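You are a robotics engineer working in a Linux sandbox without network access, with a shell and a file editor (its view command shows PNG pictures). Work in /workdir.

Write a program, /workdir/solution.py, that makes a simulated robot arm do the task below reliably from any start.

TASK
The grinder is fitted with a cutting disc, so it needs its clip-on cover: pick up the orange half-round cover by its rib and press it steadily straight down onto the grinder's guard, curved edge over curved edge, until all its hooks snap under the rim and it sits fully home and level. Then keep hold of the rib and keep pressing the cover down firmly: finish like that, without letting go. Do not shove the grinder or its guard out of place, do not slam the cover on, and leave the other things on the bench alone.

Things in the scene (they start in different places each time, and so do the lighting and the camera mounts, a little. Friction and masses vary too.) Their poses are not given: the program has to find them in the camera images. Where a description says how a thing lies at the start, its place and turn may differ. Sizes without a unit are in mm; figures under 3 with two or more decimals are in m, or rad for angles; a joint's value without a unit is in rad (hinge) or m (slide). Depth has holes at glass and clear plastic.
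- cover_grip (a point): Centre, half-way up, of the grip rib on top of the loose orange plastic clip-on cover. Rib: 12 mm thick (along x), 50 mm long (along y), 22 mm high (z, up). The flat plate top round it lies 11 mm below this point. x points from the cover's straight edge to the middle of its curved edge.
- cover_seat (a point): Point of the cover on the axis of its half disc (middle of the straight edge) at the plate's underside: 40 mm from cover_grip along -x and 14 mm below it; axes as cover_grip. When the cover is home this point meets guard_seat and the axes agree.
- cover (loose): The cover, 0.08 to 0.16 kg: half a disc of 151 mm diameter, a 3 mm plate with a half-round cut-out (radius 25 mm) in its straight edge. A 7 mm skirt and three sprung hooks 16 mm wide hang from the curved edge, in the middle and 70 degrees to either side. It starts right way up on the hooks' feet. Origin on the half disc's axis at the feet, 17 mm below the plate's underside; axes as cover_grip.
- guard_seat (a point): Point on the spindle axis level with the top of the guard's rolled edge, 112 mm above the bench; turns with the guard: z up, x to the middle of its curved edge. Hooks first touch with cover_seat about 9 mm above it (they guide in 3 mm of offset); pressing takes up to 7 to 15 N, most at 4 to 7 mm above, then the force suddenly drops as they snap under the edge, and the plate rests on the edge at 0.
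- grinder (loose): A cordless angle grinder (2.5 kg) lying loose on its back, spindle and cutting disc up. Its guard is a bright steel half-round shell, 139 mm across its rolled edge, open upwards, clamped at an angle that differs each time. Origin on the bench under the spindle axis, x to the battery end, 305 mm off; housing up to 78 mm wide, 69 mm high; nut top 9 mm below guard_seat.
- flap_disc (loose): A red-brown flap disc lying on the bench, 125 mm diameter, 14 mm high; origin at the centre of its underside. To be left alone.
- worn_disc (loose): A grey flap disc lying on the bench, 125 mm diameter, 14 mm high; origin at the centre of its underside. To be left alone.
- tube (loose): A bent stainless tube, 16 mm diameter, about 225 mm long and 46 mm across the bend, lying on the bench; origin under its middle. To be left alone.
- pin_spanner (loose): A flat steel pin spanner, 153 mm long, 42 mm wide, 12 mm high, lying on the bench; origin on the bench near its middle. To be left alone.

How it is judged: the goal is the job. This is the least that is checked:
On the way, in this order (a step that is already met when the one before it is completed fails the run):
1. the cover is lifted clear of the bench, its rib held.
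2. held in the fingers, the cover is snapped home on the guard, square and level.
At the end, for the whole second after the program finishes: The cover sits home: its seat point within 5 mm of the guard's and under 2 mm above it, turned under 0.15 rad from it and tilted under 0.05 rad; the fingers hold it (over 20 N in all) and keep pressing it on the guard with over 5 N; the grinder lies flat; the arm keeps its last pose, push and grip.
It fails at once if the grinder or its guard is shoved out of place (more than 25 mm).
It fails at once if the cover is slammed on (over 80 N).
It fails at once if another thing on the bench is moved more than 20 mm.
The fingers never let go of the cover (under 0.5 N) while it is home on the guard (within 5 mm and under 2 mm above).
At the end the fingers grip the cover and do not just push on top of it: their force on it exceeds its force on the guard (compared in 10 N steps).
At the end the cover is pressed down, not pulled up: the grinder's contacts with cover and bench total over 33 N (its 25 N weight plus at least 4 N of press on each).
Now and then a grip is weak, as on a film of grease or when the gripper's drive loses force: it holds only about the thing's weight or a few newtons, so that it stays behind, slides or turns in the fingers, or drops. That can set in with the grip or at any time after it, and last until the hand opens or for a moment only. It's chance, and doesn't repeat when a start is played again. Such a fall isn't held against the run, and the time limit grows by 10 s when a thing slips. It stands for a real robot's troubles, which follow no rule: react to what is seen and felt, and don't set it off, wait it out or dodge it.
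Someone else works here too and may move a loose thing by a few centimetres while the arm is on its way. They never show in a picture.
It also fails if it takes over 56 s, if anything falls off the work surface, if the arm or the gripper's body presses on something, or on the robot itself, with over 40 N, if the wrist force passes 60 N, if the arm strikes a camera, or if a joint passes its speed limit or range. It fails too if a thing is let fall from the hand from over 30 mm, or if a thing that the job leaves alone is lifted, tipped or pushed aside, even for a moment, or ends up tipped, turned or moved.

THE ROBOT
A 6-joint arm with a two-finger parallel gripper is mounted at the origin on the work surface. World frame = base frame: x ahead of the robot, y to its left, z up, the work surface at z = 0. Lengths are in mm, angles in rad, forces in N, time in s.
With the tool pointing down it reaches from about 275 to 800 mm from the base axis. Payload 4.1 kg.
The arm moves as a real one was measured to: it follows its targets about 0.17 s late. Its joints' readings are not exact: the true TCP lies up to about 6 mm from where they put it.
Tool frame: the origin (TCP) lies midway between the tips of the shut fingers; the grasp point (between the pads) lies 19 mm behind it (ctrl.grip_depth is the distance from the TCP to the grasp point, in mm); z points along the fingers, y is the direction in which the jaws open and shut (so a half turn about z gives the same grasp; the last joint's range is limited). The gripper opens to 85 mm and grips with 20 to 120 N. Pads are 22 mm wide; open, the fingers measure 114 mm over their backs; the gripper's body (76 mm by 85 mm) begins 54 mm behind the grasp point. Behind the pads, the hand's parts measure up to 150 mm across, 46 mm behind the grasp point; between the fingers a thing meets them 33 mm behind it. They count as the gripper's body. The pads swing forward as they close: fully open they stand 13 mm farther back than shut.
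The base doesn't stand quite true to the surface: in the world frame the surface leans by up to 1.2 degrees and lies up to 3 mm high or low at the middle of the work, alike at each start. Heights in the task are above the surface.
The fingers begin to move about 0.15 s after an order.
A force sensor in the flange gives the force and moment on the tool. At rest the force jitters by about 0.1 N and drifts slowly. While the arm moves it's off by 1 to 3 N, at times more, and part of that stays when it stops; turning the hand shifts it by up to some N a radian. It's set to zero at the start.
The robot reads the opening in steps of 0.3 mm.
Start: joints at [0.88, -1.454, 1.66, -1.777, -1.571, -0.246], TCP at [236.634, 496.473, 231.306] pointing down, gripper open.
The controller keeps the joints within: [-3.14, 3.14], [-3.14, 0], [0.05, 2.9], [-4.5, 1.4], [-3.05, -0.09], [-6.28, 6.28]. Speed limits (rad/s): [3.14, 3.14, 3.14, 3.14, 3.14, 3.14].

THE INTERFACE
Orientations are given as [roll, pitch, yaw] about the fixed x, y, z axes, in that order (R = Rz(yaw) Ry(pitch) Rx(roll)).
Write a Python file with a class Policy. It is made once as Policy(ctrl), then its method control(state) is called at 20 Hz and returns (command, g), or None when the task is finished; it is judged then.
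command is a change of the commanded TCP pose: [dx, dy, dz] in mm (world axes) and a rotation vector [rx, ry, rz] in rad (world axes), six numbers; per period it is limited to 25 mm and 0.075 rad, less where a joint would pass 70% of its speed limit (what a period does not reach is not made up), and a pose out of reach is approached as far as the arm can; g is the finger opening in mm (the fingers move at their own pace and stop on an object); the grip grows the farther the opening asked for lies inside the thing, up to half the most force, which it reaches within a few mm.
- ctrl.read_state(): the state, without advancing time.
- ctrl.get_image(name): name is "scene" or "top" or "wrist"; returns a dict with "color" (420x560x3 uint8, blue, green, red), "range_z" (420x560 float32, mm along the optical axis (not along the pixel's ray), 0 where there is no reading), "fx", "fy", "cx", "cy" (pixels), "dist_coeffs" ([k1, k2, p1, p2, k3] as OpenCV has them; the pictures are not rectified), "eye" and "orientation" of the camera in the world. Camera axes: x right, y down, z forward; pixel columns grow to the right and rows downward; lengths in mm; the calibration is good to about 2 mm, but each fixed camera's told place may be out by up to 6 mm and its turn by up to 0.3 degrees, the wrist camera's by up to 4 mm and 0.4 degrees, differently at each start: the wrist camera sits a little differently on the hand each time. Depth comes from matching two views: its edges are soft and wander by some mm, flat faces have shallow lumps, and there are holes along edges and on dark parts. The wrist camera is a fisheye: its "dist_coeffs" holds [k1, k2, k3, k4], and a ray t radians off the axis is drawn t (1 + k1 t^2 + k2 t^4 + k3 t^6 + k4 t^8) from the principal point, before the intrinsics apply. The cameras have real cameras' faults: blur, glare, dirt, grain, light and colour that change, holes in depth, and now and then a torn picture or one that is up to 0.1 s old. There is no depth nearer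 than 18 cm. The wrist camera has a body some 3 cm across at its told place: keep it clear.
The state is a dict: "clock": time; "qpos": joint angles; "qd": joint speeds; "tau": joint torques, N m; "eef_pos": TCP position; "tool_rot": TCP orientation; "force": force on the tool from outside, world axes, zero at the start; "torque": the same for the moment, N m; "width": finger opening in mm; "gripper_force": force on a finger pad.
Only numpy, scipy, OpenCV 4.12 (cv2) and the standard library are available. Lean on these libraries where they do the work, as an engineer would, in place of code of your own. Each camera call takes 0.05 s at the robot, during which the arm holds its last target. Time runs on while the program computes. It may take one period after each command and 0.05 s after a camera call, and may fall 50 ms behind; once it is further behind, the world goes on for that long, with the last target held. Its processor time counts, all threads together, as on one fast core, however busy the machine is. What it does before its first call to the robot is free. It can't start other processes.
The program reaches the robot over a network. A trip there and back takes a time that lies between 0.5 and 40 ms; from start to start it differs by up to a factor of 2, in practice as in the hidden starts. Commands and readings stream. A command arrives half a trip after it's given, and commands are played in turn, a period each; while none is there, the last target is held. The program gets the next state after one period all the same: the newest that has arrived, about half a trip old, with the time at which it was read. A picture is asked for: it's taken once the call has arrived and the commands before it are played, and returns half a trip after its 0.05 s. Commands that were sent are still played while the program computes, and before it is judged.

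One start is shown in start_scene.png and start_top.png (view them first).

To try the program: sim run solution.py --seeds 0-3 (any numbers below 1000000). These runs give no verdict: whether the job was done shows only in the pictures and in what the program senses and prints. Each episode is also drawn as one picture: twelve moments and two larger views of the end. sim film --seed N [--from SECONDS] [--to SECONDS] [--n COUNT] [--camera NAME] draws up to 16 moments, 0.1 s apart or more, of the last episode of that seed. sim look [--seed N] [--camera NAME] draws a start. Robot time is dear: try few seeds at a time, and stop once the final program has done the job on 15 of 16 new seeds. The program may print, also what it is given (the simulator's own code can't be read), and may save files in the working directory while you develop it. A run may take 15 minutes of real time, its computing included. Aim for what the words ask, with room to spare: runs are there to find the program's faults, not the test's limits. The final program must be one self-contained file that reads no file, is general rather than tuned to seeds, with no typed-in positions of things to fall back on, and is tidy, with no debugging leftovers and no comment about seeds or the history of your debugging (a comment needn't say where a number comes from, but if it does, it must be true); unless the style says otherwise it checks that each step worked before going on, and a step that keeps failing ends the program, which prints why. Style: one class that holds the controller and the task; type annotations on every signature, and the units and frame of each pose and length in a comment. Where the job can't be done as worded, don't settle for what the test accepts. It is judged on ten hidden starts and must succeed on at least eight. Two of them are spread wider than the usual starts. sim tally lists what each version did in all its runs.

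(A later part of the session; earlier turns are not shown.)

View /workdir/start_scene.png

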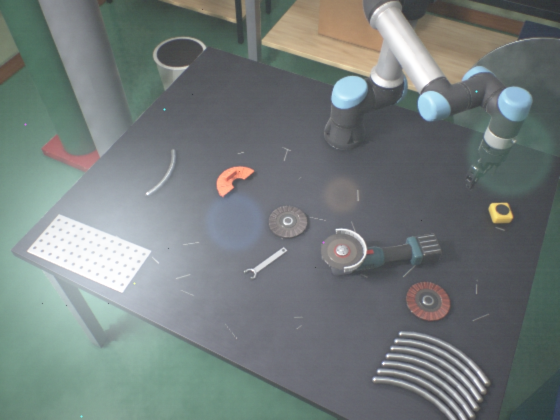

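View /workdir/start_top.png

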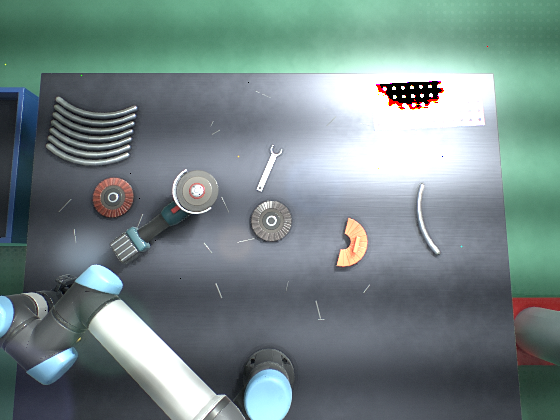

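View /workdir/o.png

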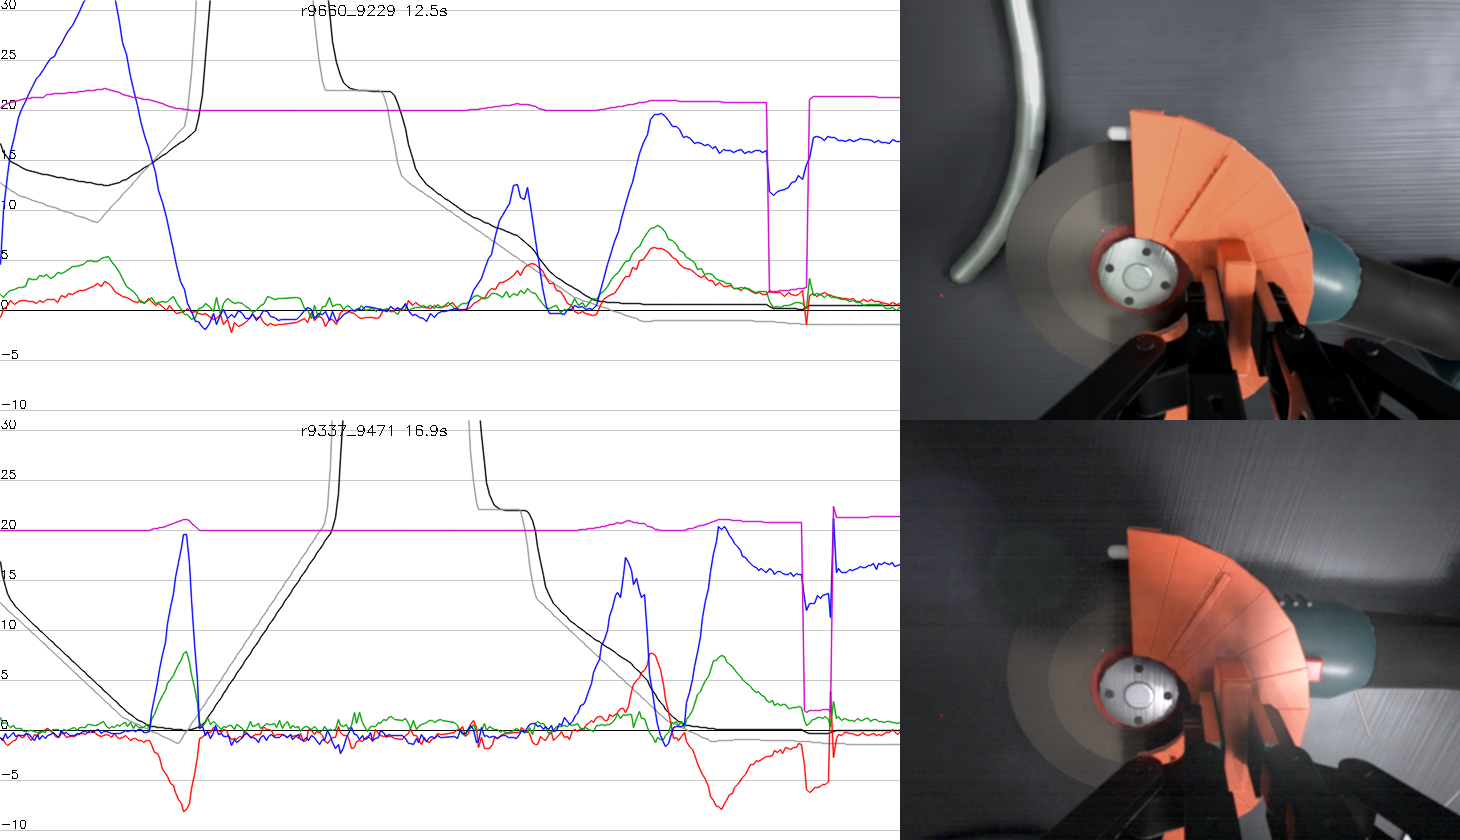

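```bash
cd /workdir; f(){ grep -v -E "drawn|^[0-9]+ run|printed"; }
cat > fD.txt <<'E'
_P3=Policy
class Policy(_P3):
    first=True
    def gripping(s):
        if s.first: s.first=False; return False
        return super().gripping()
E
cat solution.py wrap.txt fD.txt > dD.py; sim run dD.py --seeds 11 | f
(cat solution.py wrap.txt fA.txt; echo DELAY=1.5) > dA.py; sim run dA.py --seeds 16-18 | f
```

```text
seed 11: ran (28.3 s, 0.21 s of it while the program computed)
  peaks (forces smoothed over 0.04 s; joint_speed as a share of its limit): {'wrist_N': 24.5, 'joint_speed': 0.58}
    [2.9] guard ([468.5, 34.5, 114.2, -0.3, 0.3, 43.6], 3.35, 1.0)
    [6.0] cover [430.3, -316.7, 20.9, 0.3, 0.2, 100.1]
    [7.2] track [-0.5, -0.0, -0.0, -0.0, 0.0, 0.1] 0 fz 1.1
    [10.4] track [1.8, 0.2, -0.0, 0.0, 0.0, 0.1] 60 fz 4.3
    Attempt 1: the rib is not firmly between the fingers.
    [12.8] cover [430.0, -314.2, 21.0, 0.3, 0.2, 100.2]
    [14.0] track [-0.6, 0.1, 0.0, 0.0, 0.0, 0.0] 0 fz -5.0
    [17.2] track [1.8, 0.2, 0.0, -0.0, 0.0, 0.0] 60 fz 2.3
    [17.9] track [-0.0, -0.3, -1.6, 0.0, 0.0, -0.0] 60 fz -2.1
    [20.6] guard ([470.3, 38.1, 114.1, -0.1, -0.0, 43.5], 3.37, 0.3)
    [20.6] track [0.0, -0.2, -0.2, 0.0, 0.0, -0.0] 60 fz -2.5
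    [21.8] track [0.0, 0.2, 0.2, -0.0, 0.0, -0.0] 60 fz -2.1
    [25.4] pressed  0.64 [-7.3  5.6 18.8]
    Done: the cover is home, gripped and pressed down with 16 N.
    [26.9] end 0.61 [-1.7  1.3 16.2] grip 62 held [0.4, -38.1, 4.4]
    saved r6931_8702
seed 16: ran (39.09 s, 0.26 s of it while the program computed)
  peaks (forces smoothed over 0.04 s; joint_speed as a share of its limit): {'wrist_N': 21.47, 'joint_speed': 0.53}; upsets: ['cover was moved 20 mm at 1.5 s']
    [4.0] guard ([524.0, -283.5, 117.7, 0.2, 0.6, 78.9], 3.36, 1.2)
    [7.0] cover [578.5, 335.3, 21.3, -0.2, -0.2, -118.8]
    [8.2] track [-0.1, 0.2, 0.0, -0.0, 0.0, 0.3] 0 fz 0.2
    [11.7] track [0.5, 0.1, -0.0, 0.0, 0.0, 0.3] 60 fz 1.5
    [12.2] track [0.0, -0.0, -1.0, -0.0, 0.0, -0.0] 60 fz -0.9
    [16.8] guard ([525.6, -281.7, 118.1, 0.0, 0.4, 78.8], 3.38, 0.2)
    Attempt 1: the cover slipped while it was carried.
    [22.0] cover [635.6, 237.3, 21.1, -0.1, -0.4, -153.6]
    [23.2] track [-0.2, 0.0, 0.0, 0.0, 0.0, 0.2] 0 fz 0.5
    [26.6] track [0.3, 0.1, 0.0, 0.0, 0.0, 0.0] 60 fz 1.1
    [27.2] track [0.0, 0.1, 0.4, -0.0, 0.0, -0.0] 60 fz -1.3
    [31.1] guard ([525.6, -281.8, 118.0, 0.0, 0.4, 78.6], 3.36, 0.2)
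    [31.1] track [0.0, -0.3, -0.8, 0.0, 0.0, -0.0] 60 fz -1.2
    [32.3] track [-0.0, 0.1, -0.4, -0.0, 0.0, -0.0] 60 fz -1.3
    [36.2] pressed  0.19 [ 2.9  8.7 18.1]
    Done: the cover is home, gripped and pressed down with 16 N.
    [37.7] end 0.19 [ 1.2  2.1 15.7] grip 62 held [0.1, -39.7, 2.2]
    saved r7318_7244
seed 17: ran (39.08 s, 0.26 s of it while the program computed)
  peaks (forces smoothed over 0.04 s; joint_speed as a share of its limit): {'wrist_N': 21.09, 'joint_speed': 0.22}
    [2.5] guard ([559.9, 227.1, 117.4, -0.2, 0.0, -16.6], 3.36, 0.6)
    [4.7] cover [612.7, -186.2, 23.1, -0.2, -0.5, -80.3]
    [5.8] track [-0.2, -0.0, 0.0, -0.0, 0.0, 0.3] 0 fz 1.2
    [9.4] track [0.4, 0.0, 0.0, 0.0, 0.0, -0.0] 60 fz 1.3
    [10.0] track [0.0, -0.0, -0.1, 0.0, 0.0, 0.0] 60 fz -0.8
    [13.0] guard ([559.1, 227.7, 117.3, -0.2, -0.0, -17.1], 3.37, 0.2)
    Attempt 1: the cover slipped while it was carried.
    [16.5] cover [596.9, 42.4, 22.5, -0.3, -0.2, -50.8]
    [17.6] track [-0.1, 0.0, 0.0, -0.0, 0.0, 0.2] 0 fz -0.1
    [21.3] track [0.6, 0.1, 0.0, -0.0, 0.0, 0.0] 24 fz -0.0
    Attempt 2: the rib is not firmly between the fingers.
    [23.6] cover [597.6, 41.6, 22.5, -0.3, -0.2, -50.8]
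    [24.8] track [-0.3, 0.0, 0.0, 0.0, 0.0, 0.2] 0 fz -0.0
    [28.4] track [0.5, 0.0, 0.0, -0.0, 0.0, -0.0] 60 fz 1.6
    [29.0] track [-0.0, 0.0, 0.2, 0.0, 0.0, -0.0] 60 fz -1.3
    [31.1] guard ([559.1, 227.8, 117.2, -0.1, 0.1, -16.9], 3.36, 0.3)
    [31.1] track [-0.0, 0.2, 0.2, -0.0, 0.0, -0.0] 60 fz -1.9
    [32.4] track [-0.0, 0.3, 0.7, 0.0, 0.0, 0.0] 60 fz -1.1
    [36.2] pressed  0.42 [-8.5 -4.2 17.6]
    Done: the cover is home, gripped and pressed down with 16 N.
    [37.7] end 0.35 [-2.6 -0.8 15.7] grip 62 held [-0.0, -39.7, 1.0]
    saved r16_685
seed 18: ran (39.29 s, 0.3 s of it while the program computed)
  peaks (forces smoothed over 0.04 s; joint_speed as a share of its limit): {'wrist_N': 19.84, 'joint_speed': 0.26}; upsets: ['cover was moved 35 mm at 7.0 s']
    [4.5] guard ([501.2, -424.5, 119.9, -0.1, 0.6, 43.4], 3.35, 0.7)
    [8.3] cover [654.2, 208.7, 22.4, 0.1, 0.0, 135.1]
    [9.3] cover [654.0, 209.0, 22.4, 0.1, 0.1, 135.0]
    [10.4] track [0.2, -0.1, -0.0, 0.0, 0.0, 0.2] 0 fz 0.4
    [14.1] track [1.7, -0.1, 0.0, 0.0, 0.0, 0.0] 60 fz 1.8
    [14.7] track [0.0, -0.1, -0.3, -0.0, 0.0, 0.0] 60 fz -2.1
    [18.4] guard ([502.1, -422.1, 120.1, -0.1, 0.6, 42.9], 3.36, 0.1)
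    Attempt 1: the cover slipped while it was carried.
    [22.8] cover [693.7, -8.9, 22.5, 0.2, 0.2, 105.3]
    [24.0] track [-0.2, 0.1, 0.0, 0.0, 0.0, -0.0] 0 fz -0.2
    [27.6] track [1.7, 0.1, -0.0, -0.0, 0.0, -0.1] 60 fz 1.3
    [28.2] track [0.0, -0.0, 0.0, 0.0, 0.0, 0.0] 60 fz -1.9
    [31.2] guard ([501.9, -422.2, 120.1, -0.2, 0.6, 43.0], 3.37, 0.1)
    [31.2] track [0.0, -0.3, -0.9, 0.0, 0.0, 0.0] 60 fz -1.8
    [32.4] track [-0.0, -0.1, -0.6, -0.0, 0.0, -0.0] 60 fz -1.2
    [36.4] pressed  0.05 [-0.9  6.9 17.6]
    Done: the cover is home, gripped and pressed down with 16 N.
    [37.9] end 0.04 [-0.3  2.1 16.4] grip 62 held [0.3, -38.4, 1.1]
    saved r8293_7780
```

```bash
cd /workdir; python3 - <<'E'
import ast,re,pickle
s=open('solution.py').read(); t=ast.parse(s)
for n in ast.walk(t):
    if isinstance(n,ast.FunctionDef):
        if n.returns is None or any(a.annotation is None and a.arg not in('self','cls') for a in n.args.args): print('unannotated',n.name)
        if len(re.findall(r'\b'+n.name+r'\b',s))<2: print('unused',n.name)
for c in set(re.findall(r'\b[A-Z][A-Z_]{3,}\b',s)):
    if len(re.findall(r'\b'+c+r'\b',s))<2: print('once',c)
print(max(map(len,s.splitlines())),len(s.splitlines()))
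pics,log=pickle.load(open('data/r16_685.pkl','rb'))
print([(round(l['st']['gripper_force']),round(l['st']['width'],1)) for l in log if 20.7<l['st']['clock']<22.3])
E
sim run solution.py --seeds 100-115 | grep -v printed
```

```text
unused __init__
unused control
once INTER_LINEAR
once INTER_NEAREST
once MORPH_CLOSE
116 688
[(0, 30.0), (0, 30.0), (0, 30.0), (0, 25.3), (1, 18.1), (50, 10.9), (60, 10.6), (60, 10.6), (60, 10.6), (60, 10.6), (30, 11.2), (24, 11.5), (22, 11.5), (22, 11.5), (22, 11.5), (22, 11.5), (22, 11.5), (22, 11.5), (22, 11.5), (22, 11.5), (2, 16.2), (1, 23.7), (0, 29.6), (0, 30.0), (0, 30.0), (0, 30.0), (0, 30.0), (0, 30.0), (0, 30.0), (0, 30.0), (0, 30.0)]
seed 100: ran (22.1 s, 0.13 s of it while the program computed)
  peaks (forces smoothed over 0.04 s; joint_speed as a share of its limit): {'wrist_N': 21.37, 'joint_speed': 0.6}
    Done: the cover is home, gripped and pressed down with 16 N.
seed 101: ran (22.13 s, 0.1 s of it while the program computed)
  peaks (forces smoothed over 0.04 s; joint_speed as a share of its limit): {'wrist_N': 22.68, 'joint_speed': 0.26}
    Done: the cover is home, gripped and pressed down with 16 N.
seed 102: ran (21.14 s, 0.14 s of it while the program computed)
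  peaks (forces smoothed over 0.04 s; joint_speed as a share of its limit): {'wrist_N': 21.52, 'joint_speed': 0.36}; upsets: ['cover was moved 26 mm at 3.3 s']
    Done: the cover is home, gripped and pressed down with 15 N.
seed 103: ran (24.88 s, 0.15 s of it while the program computed)
  peaks (forces smoothed over 0.04 s; joint_speed as a share of its limit): {'wrist_N': 21.14, 'joint_speed': 0.52}; upsets: ['cover was moved 18 mm at 5.9 s']
    Done: the cover is home, gripped and pressed down with 16 N.
seed 104: ran (21.02 s, 0.13 s of it while the program computed)
  peaks (forces smoothed over 0.04 s; joint_speed as a share of its limit): {'wrist_N': 22.01, 'joint_speed': 0.23}
    Done: the cover is home, gripped and pressed down with 16 N.
seed 105: ran (22.38 s, 0.13 s of it while the program computed)
  peaks (forces smoothed over 0.04 s; joint_speed as a share of its limit): {'wrist_N': 20.57, 'joint_speed': 0.52}; upsets: ['cover was moved 29 mm at 4.1 s']
    Done: the cover is home, gripped and pressed down with 16 N.
seed 106: ran (27.07 s, 0.13 s of it while the program computed)
  peaks (forces smoothed over 0.04 s; joint_speed as a share of its limit): {'wrist_N': 19.95, 'joint_speed': 0.37}
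    Done: the cover is home, gripped and pressed down with 16 N.
seed 107: ran (22.02 s, 0.13 s of it while the program computed)
  peaks (forces smoothed over 0.04 s; joint_speed as a share of its limit): {'wrist_N': 19.89, 'joint_speed': 0.21}
    Done: the cover is home, gripped and pressed down with 16 N.
seed 108: ran (21.73 s, 0.15 s of it while the program computed)
  peaks (forces smoothed over 0.04 s; joint_speed as a share of its limit): {'wrist_N': 19.76, 'joint_speed': 0.59}; upsets: ['cover was moved 27 mm at 4.2 s']
    Done: the cover is home, gripped and pressed down with 16 N.
seed 109: ran (23.31 s, 0.27 s of it while the program computed)
  peaks (forces smoothed over 0.04 s; joint_speed as a share of its limit): {'wrist_N': 20.15, 'joint_speed': 0.25}
    Done: the cover is home, gripped and pressed down with 16 N.
seed 110: ran (25.06 s, 0.28 s of it while the program computed)
  peaks (forces smoothed over 0.04 s; joint_speed as a share of its limit): {'wrist_N': 23.44, 'joint_speed': 0.34}
    Done: the cover is home, gripped and pressed down with 16 N.
seed 111: ran (20.82 s, 0.18 s of it while the program computed)
  peaks (forces smoothed over 0.04 s; joint_speed as a share of its limit): {'wrist_N': 22.35, 'joint_speed': 0.59}
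    Done: the cover is home, gripped and pressed down with 16 N.
seed 112: ran (23.45 s, 0.28 s of it while the program computed)
  peaks (forces smoothed over 0.04 s; joint_speed as a share of its limit): {'wrist_N': 20.63, 'joint_speed': 0.45}
    Done: the cover is home, gripped and pressed down with 16 N.
seed 113: ran (20.95 s, 0.12 s of it while the program computed)
  peaks (forces smoothed over 0.04 s; joint_speed as a share of its limit): {'wrist_N': 21.32, 'joint_speed': 0.5}
    Done: the cover is home, gripped and pressed down with 16 N.
seed 114: ran (23.76 s, 0.12 s of it while the program computed)
  peaks (forces smoothed over 0.04 s; joint_speed as a share of its limit): {'wrist_N': 21.41, 'joint_speed': 0.59}
    Done: the cover is home, gripped and pressed down with 16 N.
seed 115: ran (22.85 s, 0.16 s of it while the program computed)
  peaks (forces smoothed over 0.04 s; joint_speed as a share of its limit): {'wrist_N': 22.15, 'joint_speed': 0.27}
    Done: the cover is home, gripped and pressed down with 16 N.
seed 100 drawn, picture: /workdir/pics/film_53_100.png
seed 101 drawn, picture: /workdir/pics/film_53_101.png
seed 102 drawn, picture: /workdir/pics/film_53_102.png
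seed 103 drawn, picture: /workdir/pics/film_53_103.png
seed 104 drawn, picture: /workdir/pics/film_53_104.png
seed 105 drawn, picture: /workdir/pics/film_53_105.png
seed 106 drawn, picture: /workdir/pics/film_53_106.png
seed 107 drawn, picture: /workdir/pics/film_53_107.png
seed 108 drawn, picture: /workdir/pics/film_53_108.png
seed 109 drawn, picture: /workdir/pics/film_53_109.png
seed 110 drawn, picture: /workdir/pics/film_53_110.png
seed 111 drawn, picture: /workdir/pics/film_53_111.png
seed 112 drawn, picture: /workdir/pics/film_53_112.png
seed 113 drawn, picture: /workdir/pics/film_53_113.png
seed 114 drawn, picture: /workdir/pics/film_53_114.png
seed 115 drawn, picture: /workdir/pics/film_53_115.png
16 run
```

```bash
cd /workdir; python3 - <<'E'
import cv2,numpy as np
t=[]
for s in range(100,116):
    a=cv2.imread(f'pics/film_53_{s}.png'); w=a[-450:,:600][60:450,100:520].copy(); cv2.putText(w,str(s),(5,20),0,.7,(0,255,0),2); t.append(w)
cv2.imwrite('o.png',np.vstack([np.hstack(t[i:i+4]) for i in range(0,16,4)]))
E
sim tally | tail -8
```

View /workdir/o.png

View /workdir/pics/film_53_106.png

```text
version 8, dA.py: 1 runs, on seeds 11; peak wrist force 93 N, highest fall 0 mm, largest shift of a thing to be left alone 0 mm
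version 9, dA.py: 1 runs, on seeds 12; peak wrist force 8 N, highest fall 25 mm, largest shift of a thing to be left alone 0 mm
version 10, dB.py: 1 runs, on seeds 13; peak wrist force 34 N, highest fall 0 mm, largest shift of a thing to be left alone 0 mm
version 11, dB.py: 1 runs, on seeds 14; peak wrist force 21 N, highest fall 0 mm, largest shift of a thing to be left alone 0 mm
version 12, dC.py: 1 runs, on seeds 15; peak wrist force 27 N, highest fall 0 mm, largest shift of a thing to be left alone 0 mm
version 13, dD.py: 1 runs, on seeds 11; peak wrist force 24 N, highest fall 0 mm, largest shift of a thing to be left alone 0 mm
version 14, dA.py: 3 runs, on seeds 16-18; peak wrist force 22 N, highest fall 118 mm, largest shift of a thing to be left alone 10 mm
version 15, solution.py as it stands: 16 runs, on seeds 100-115; peak wrist force 23 N, highest fall 0 mm, largest shift of a thing to be left alone 0 mm
```

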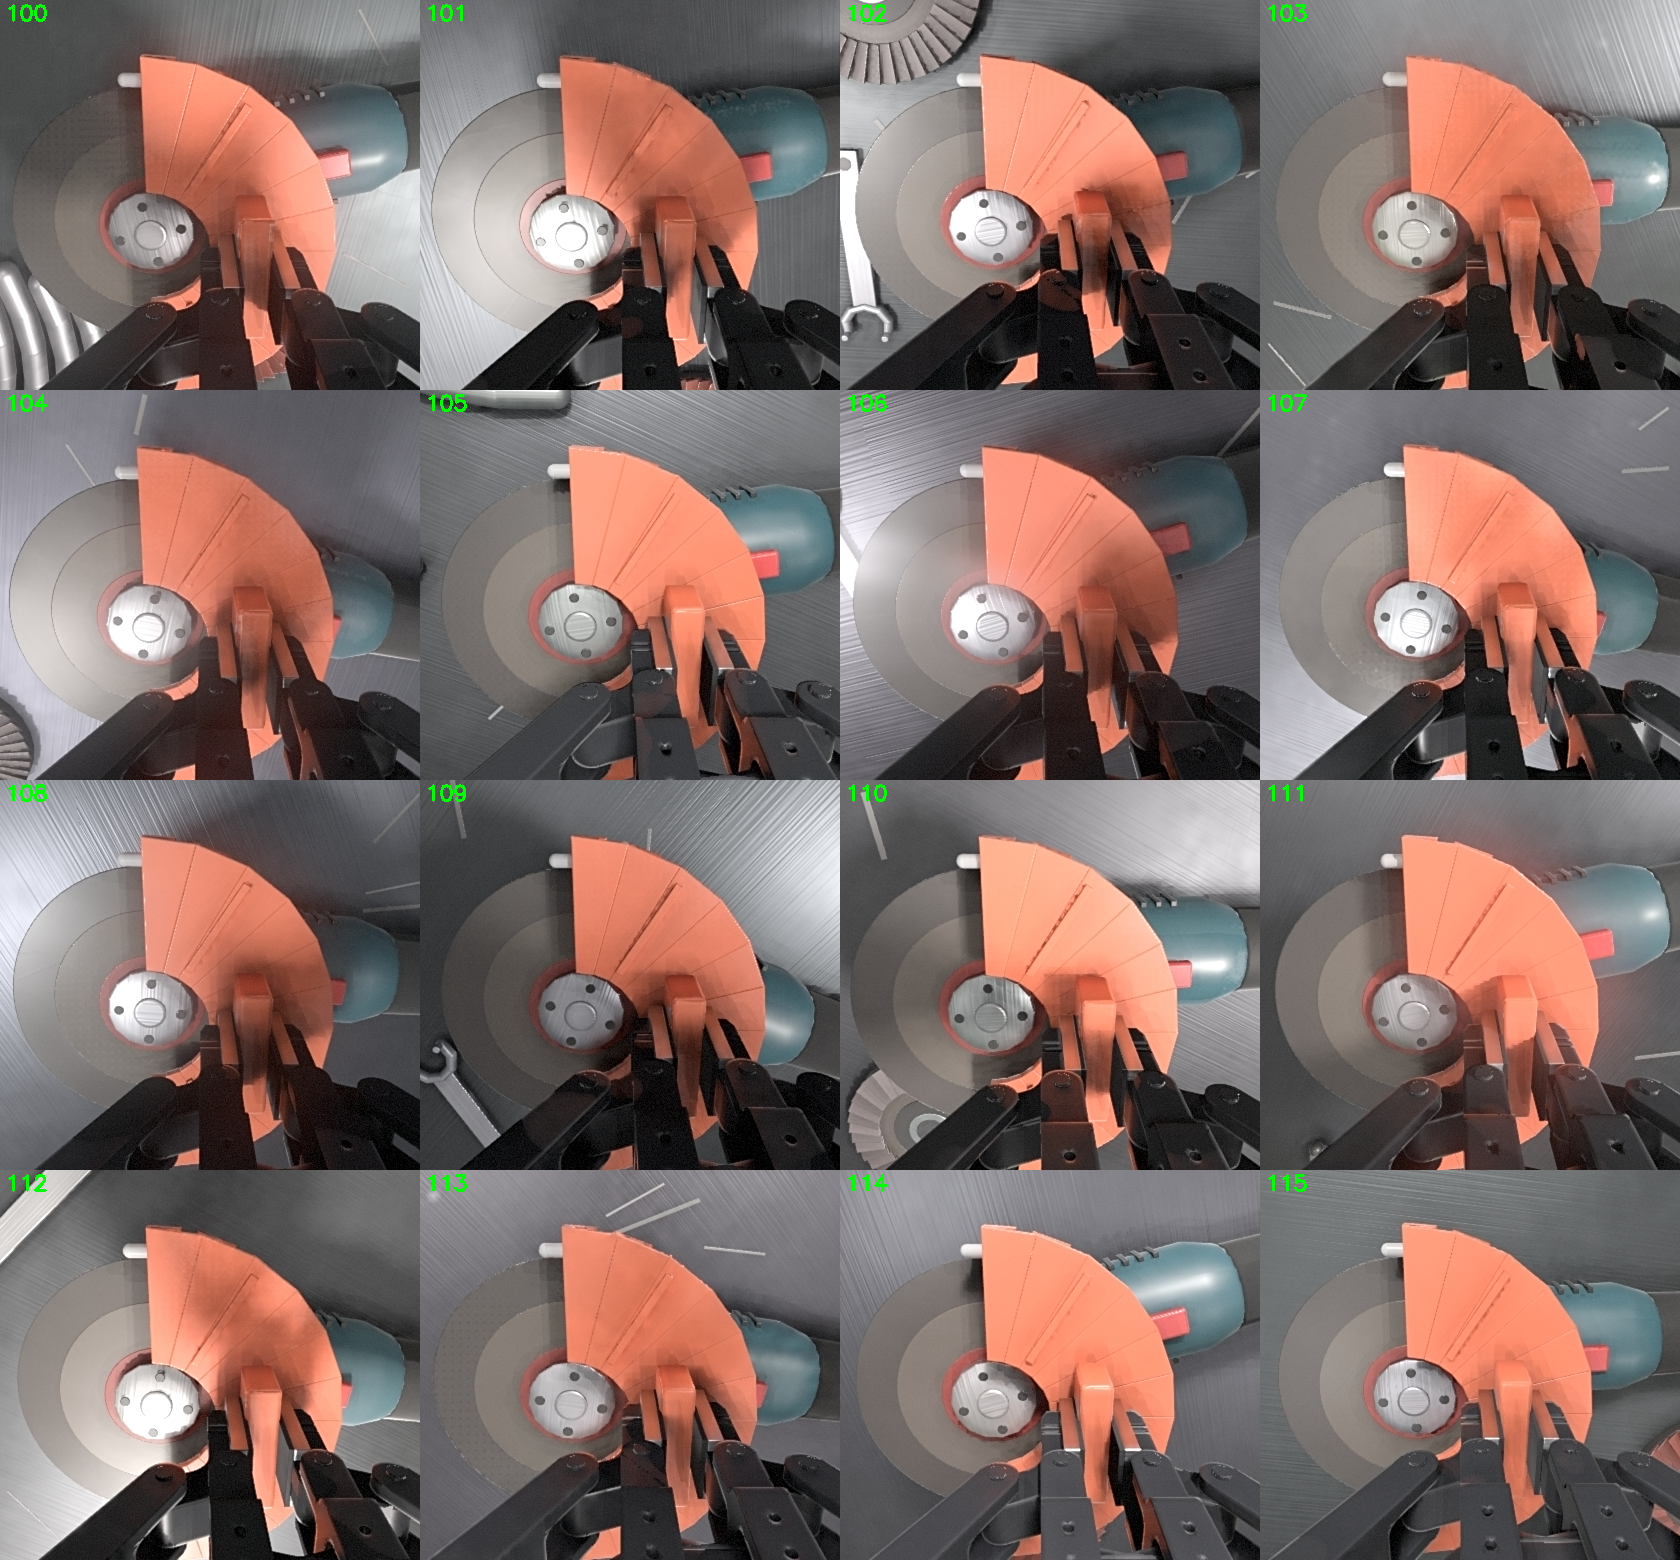

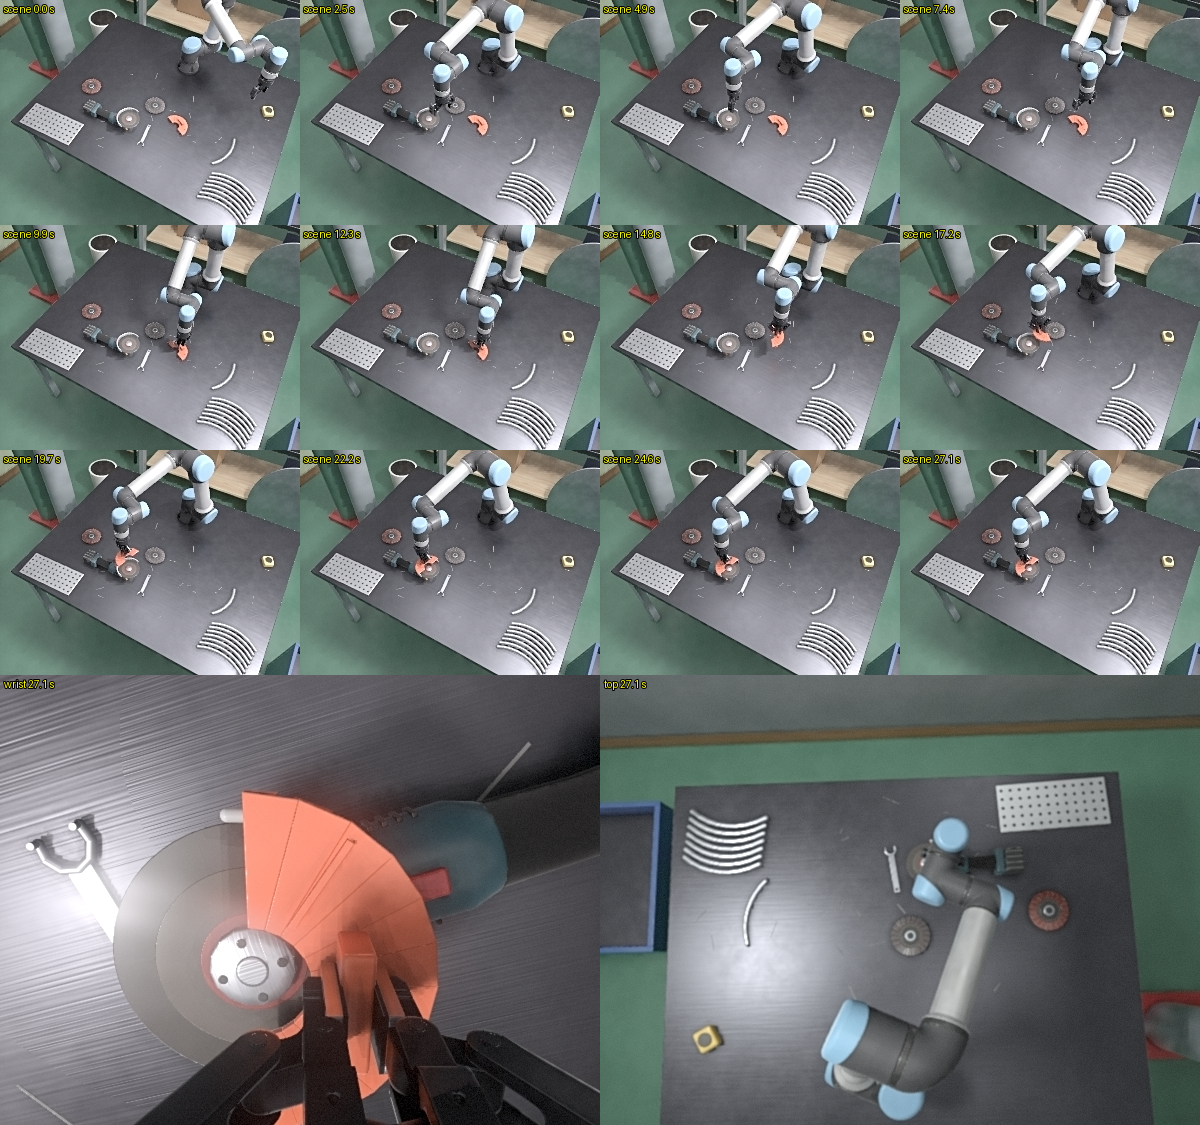

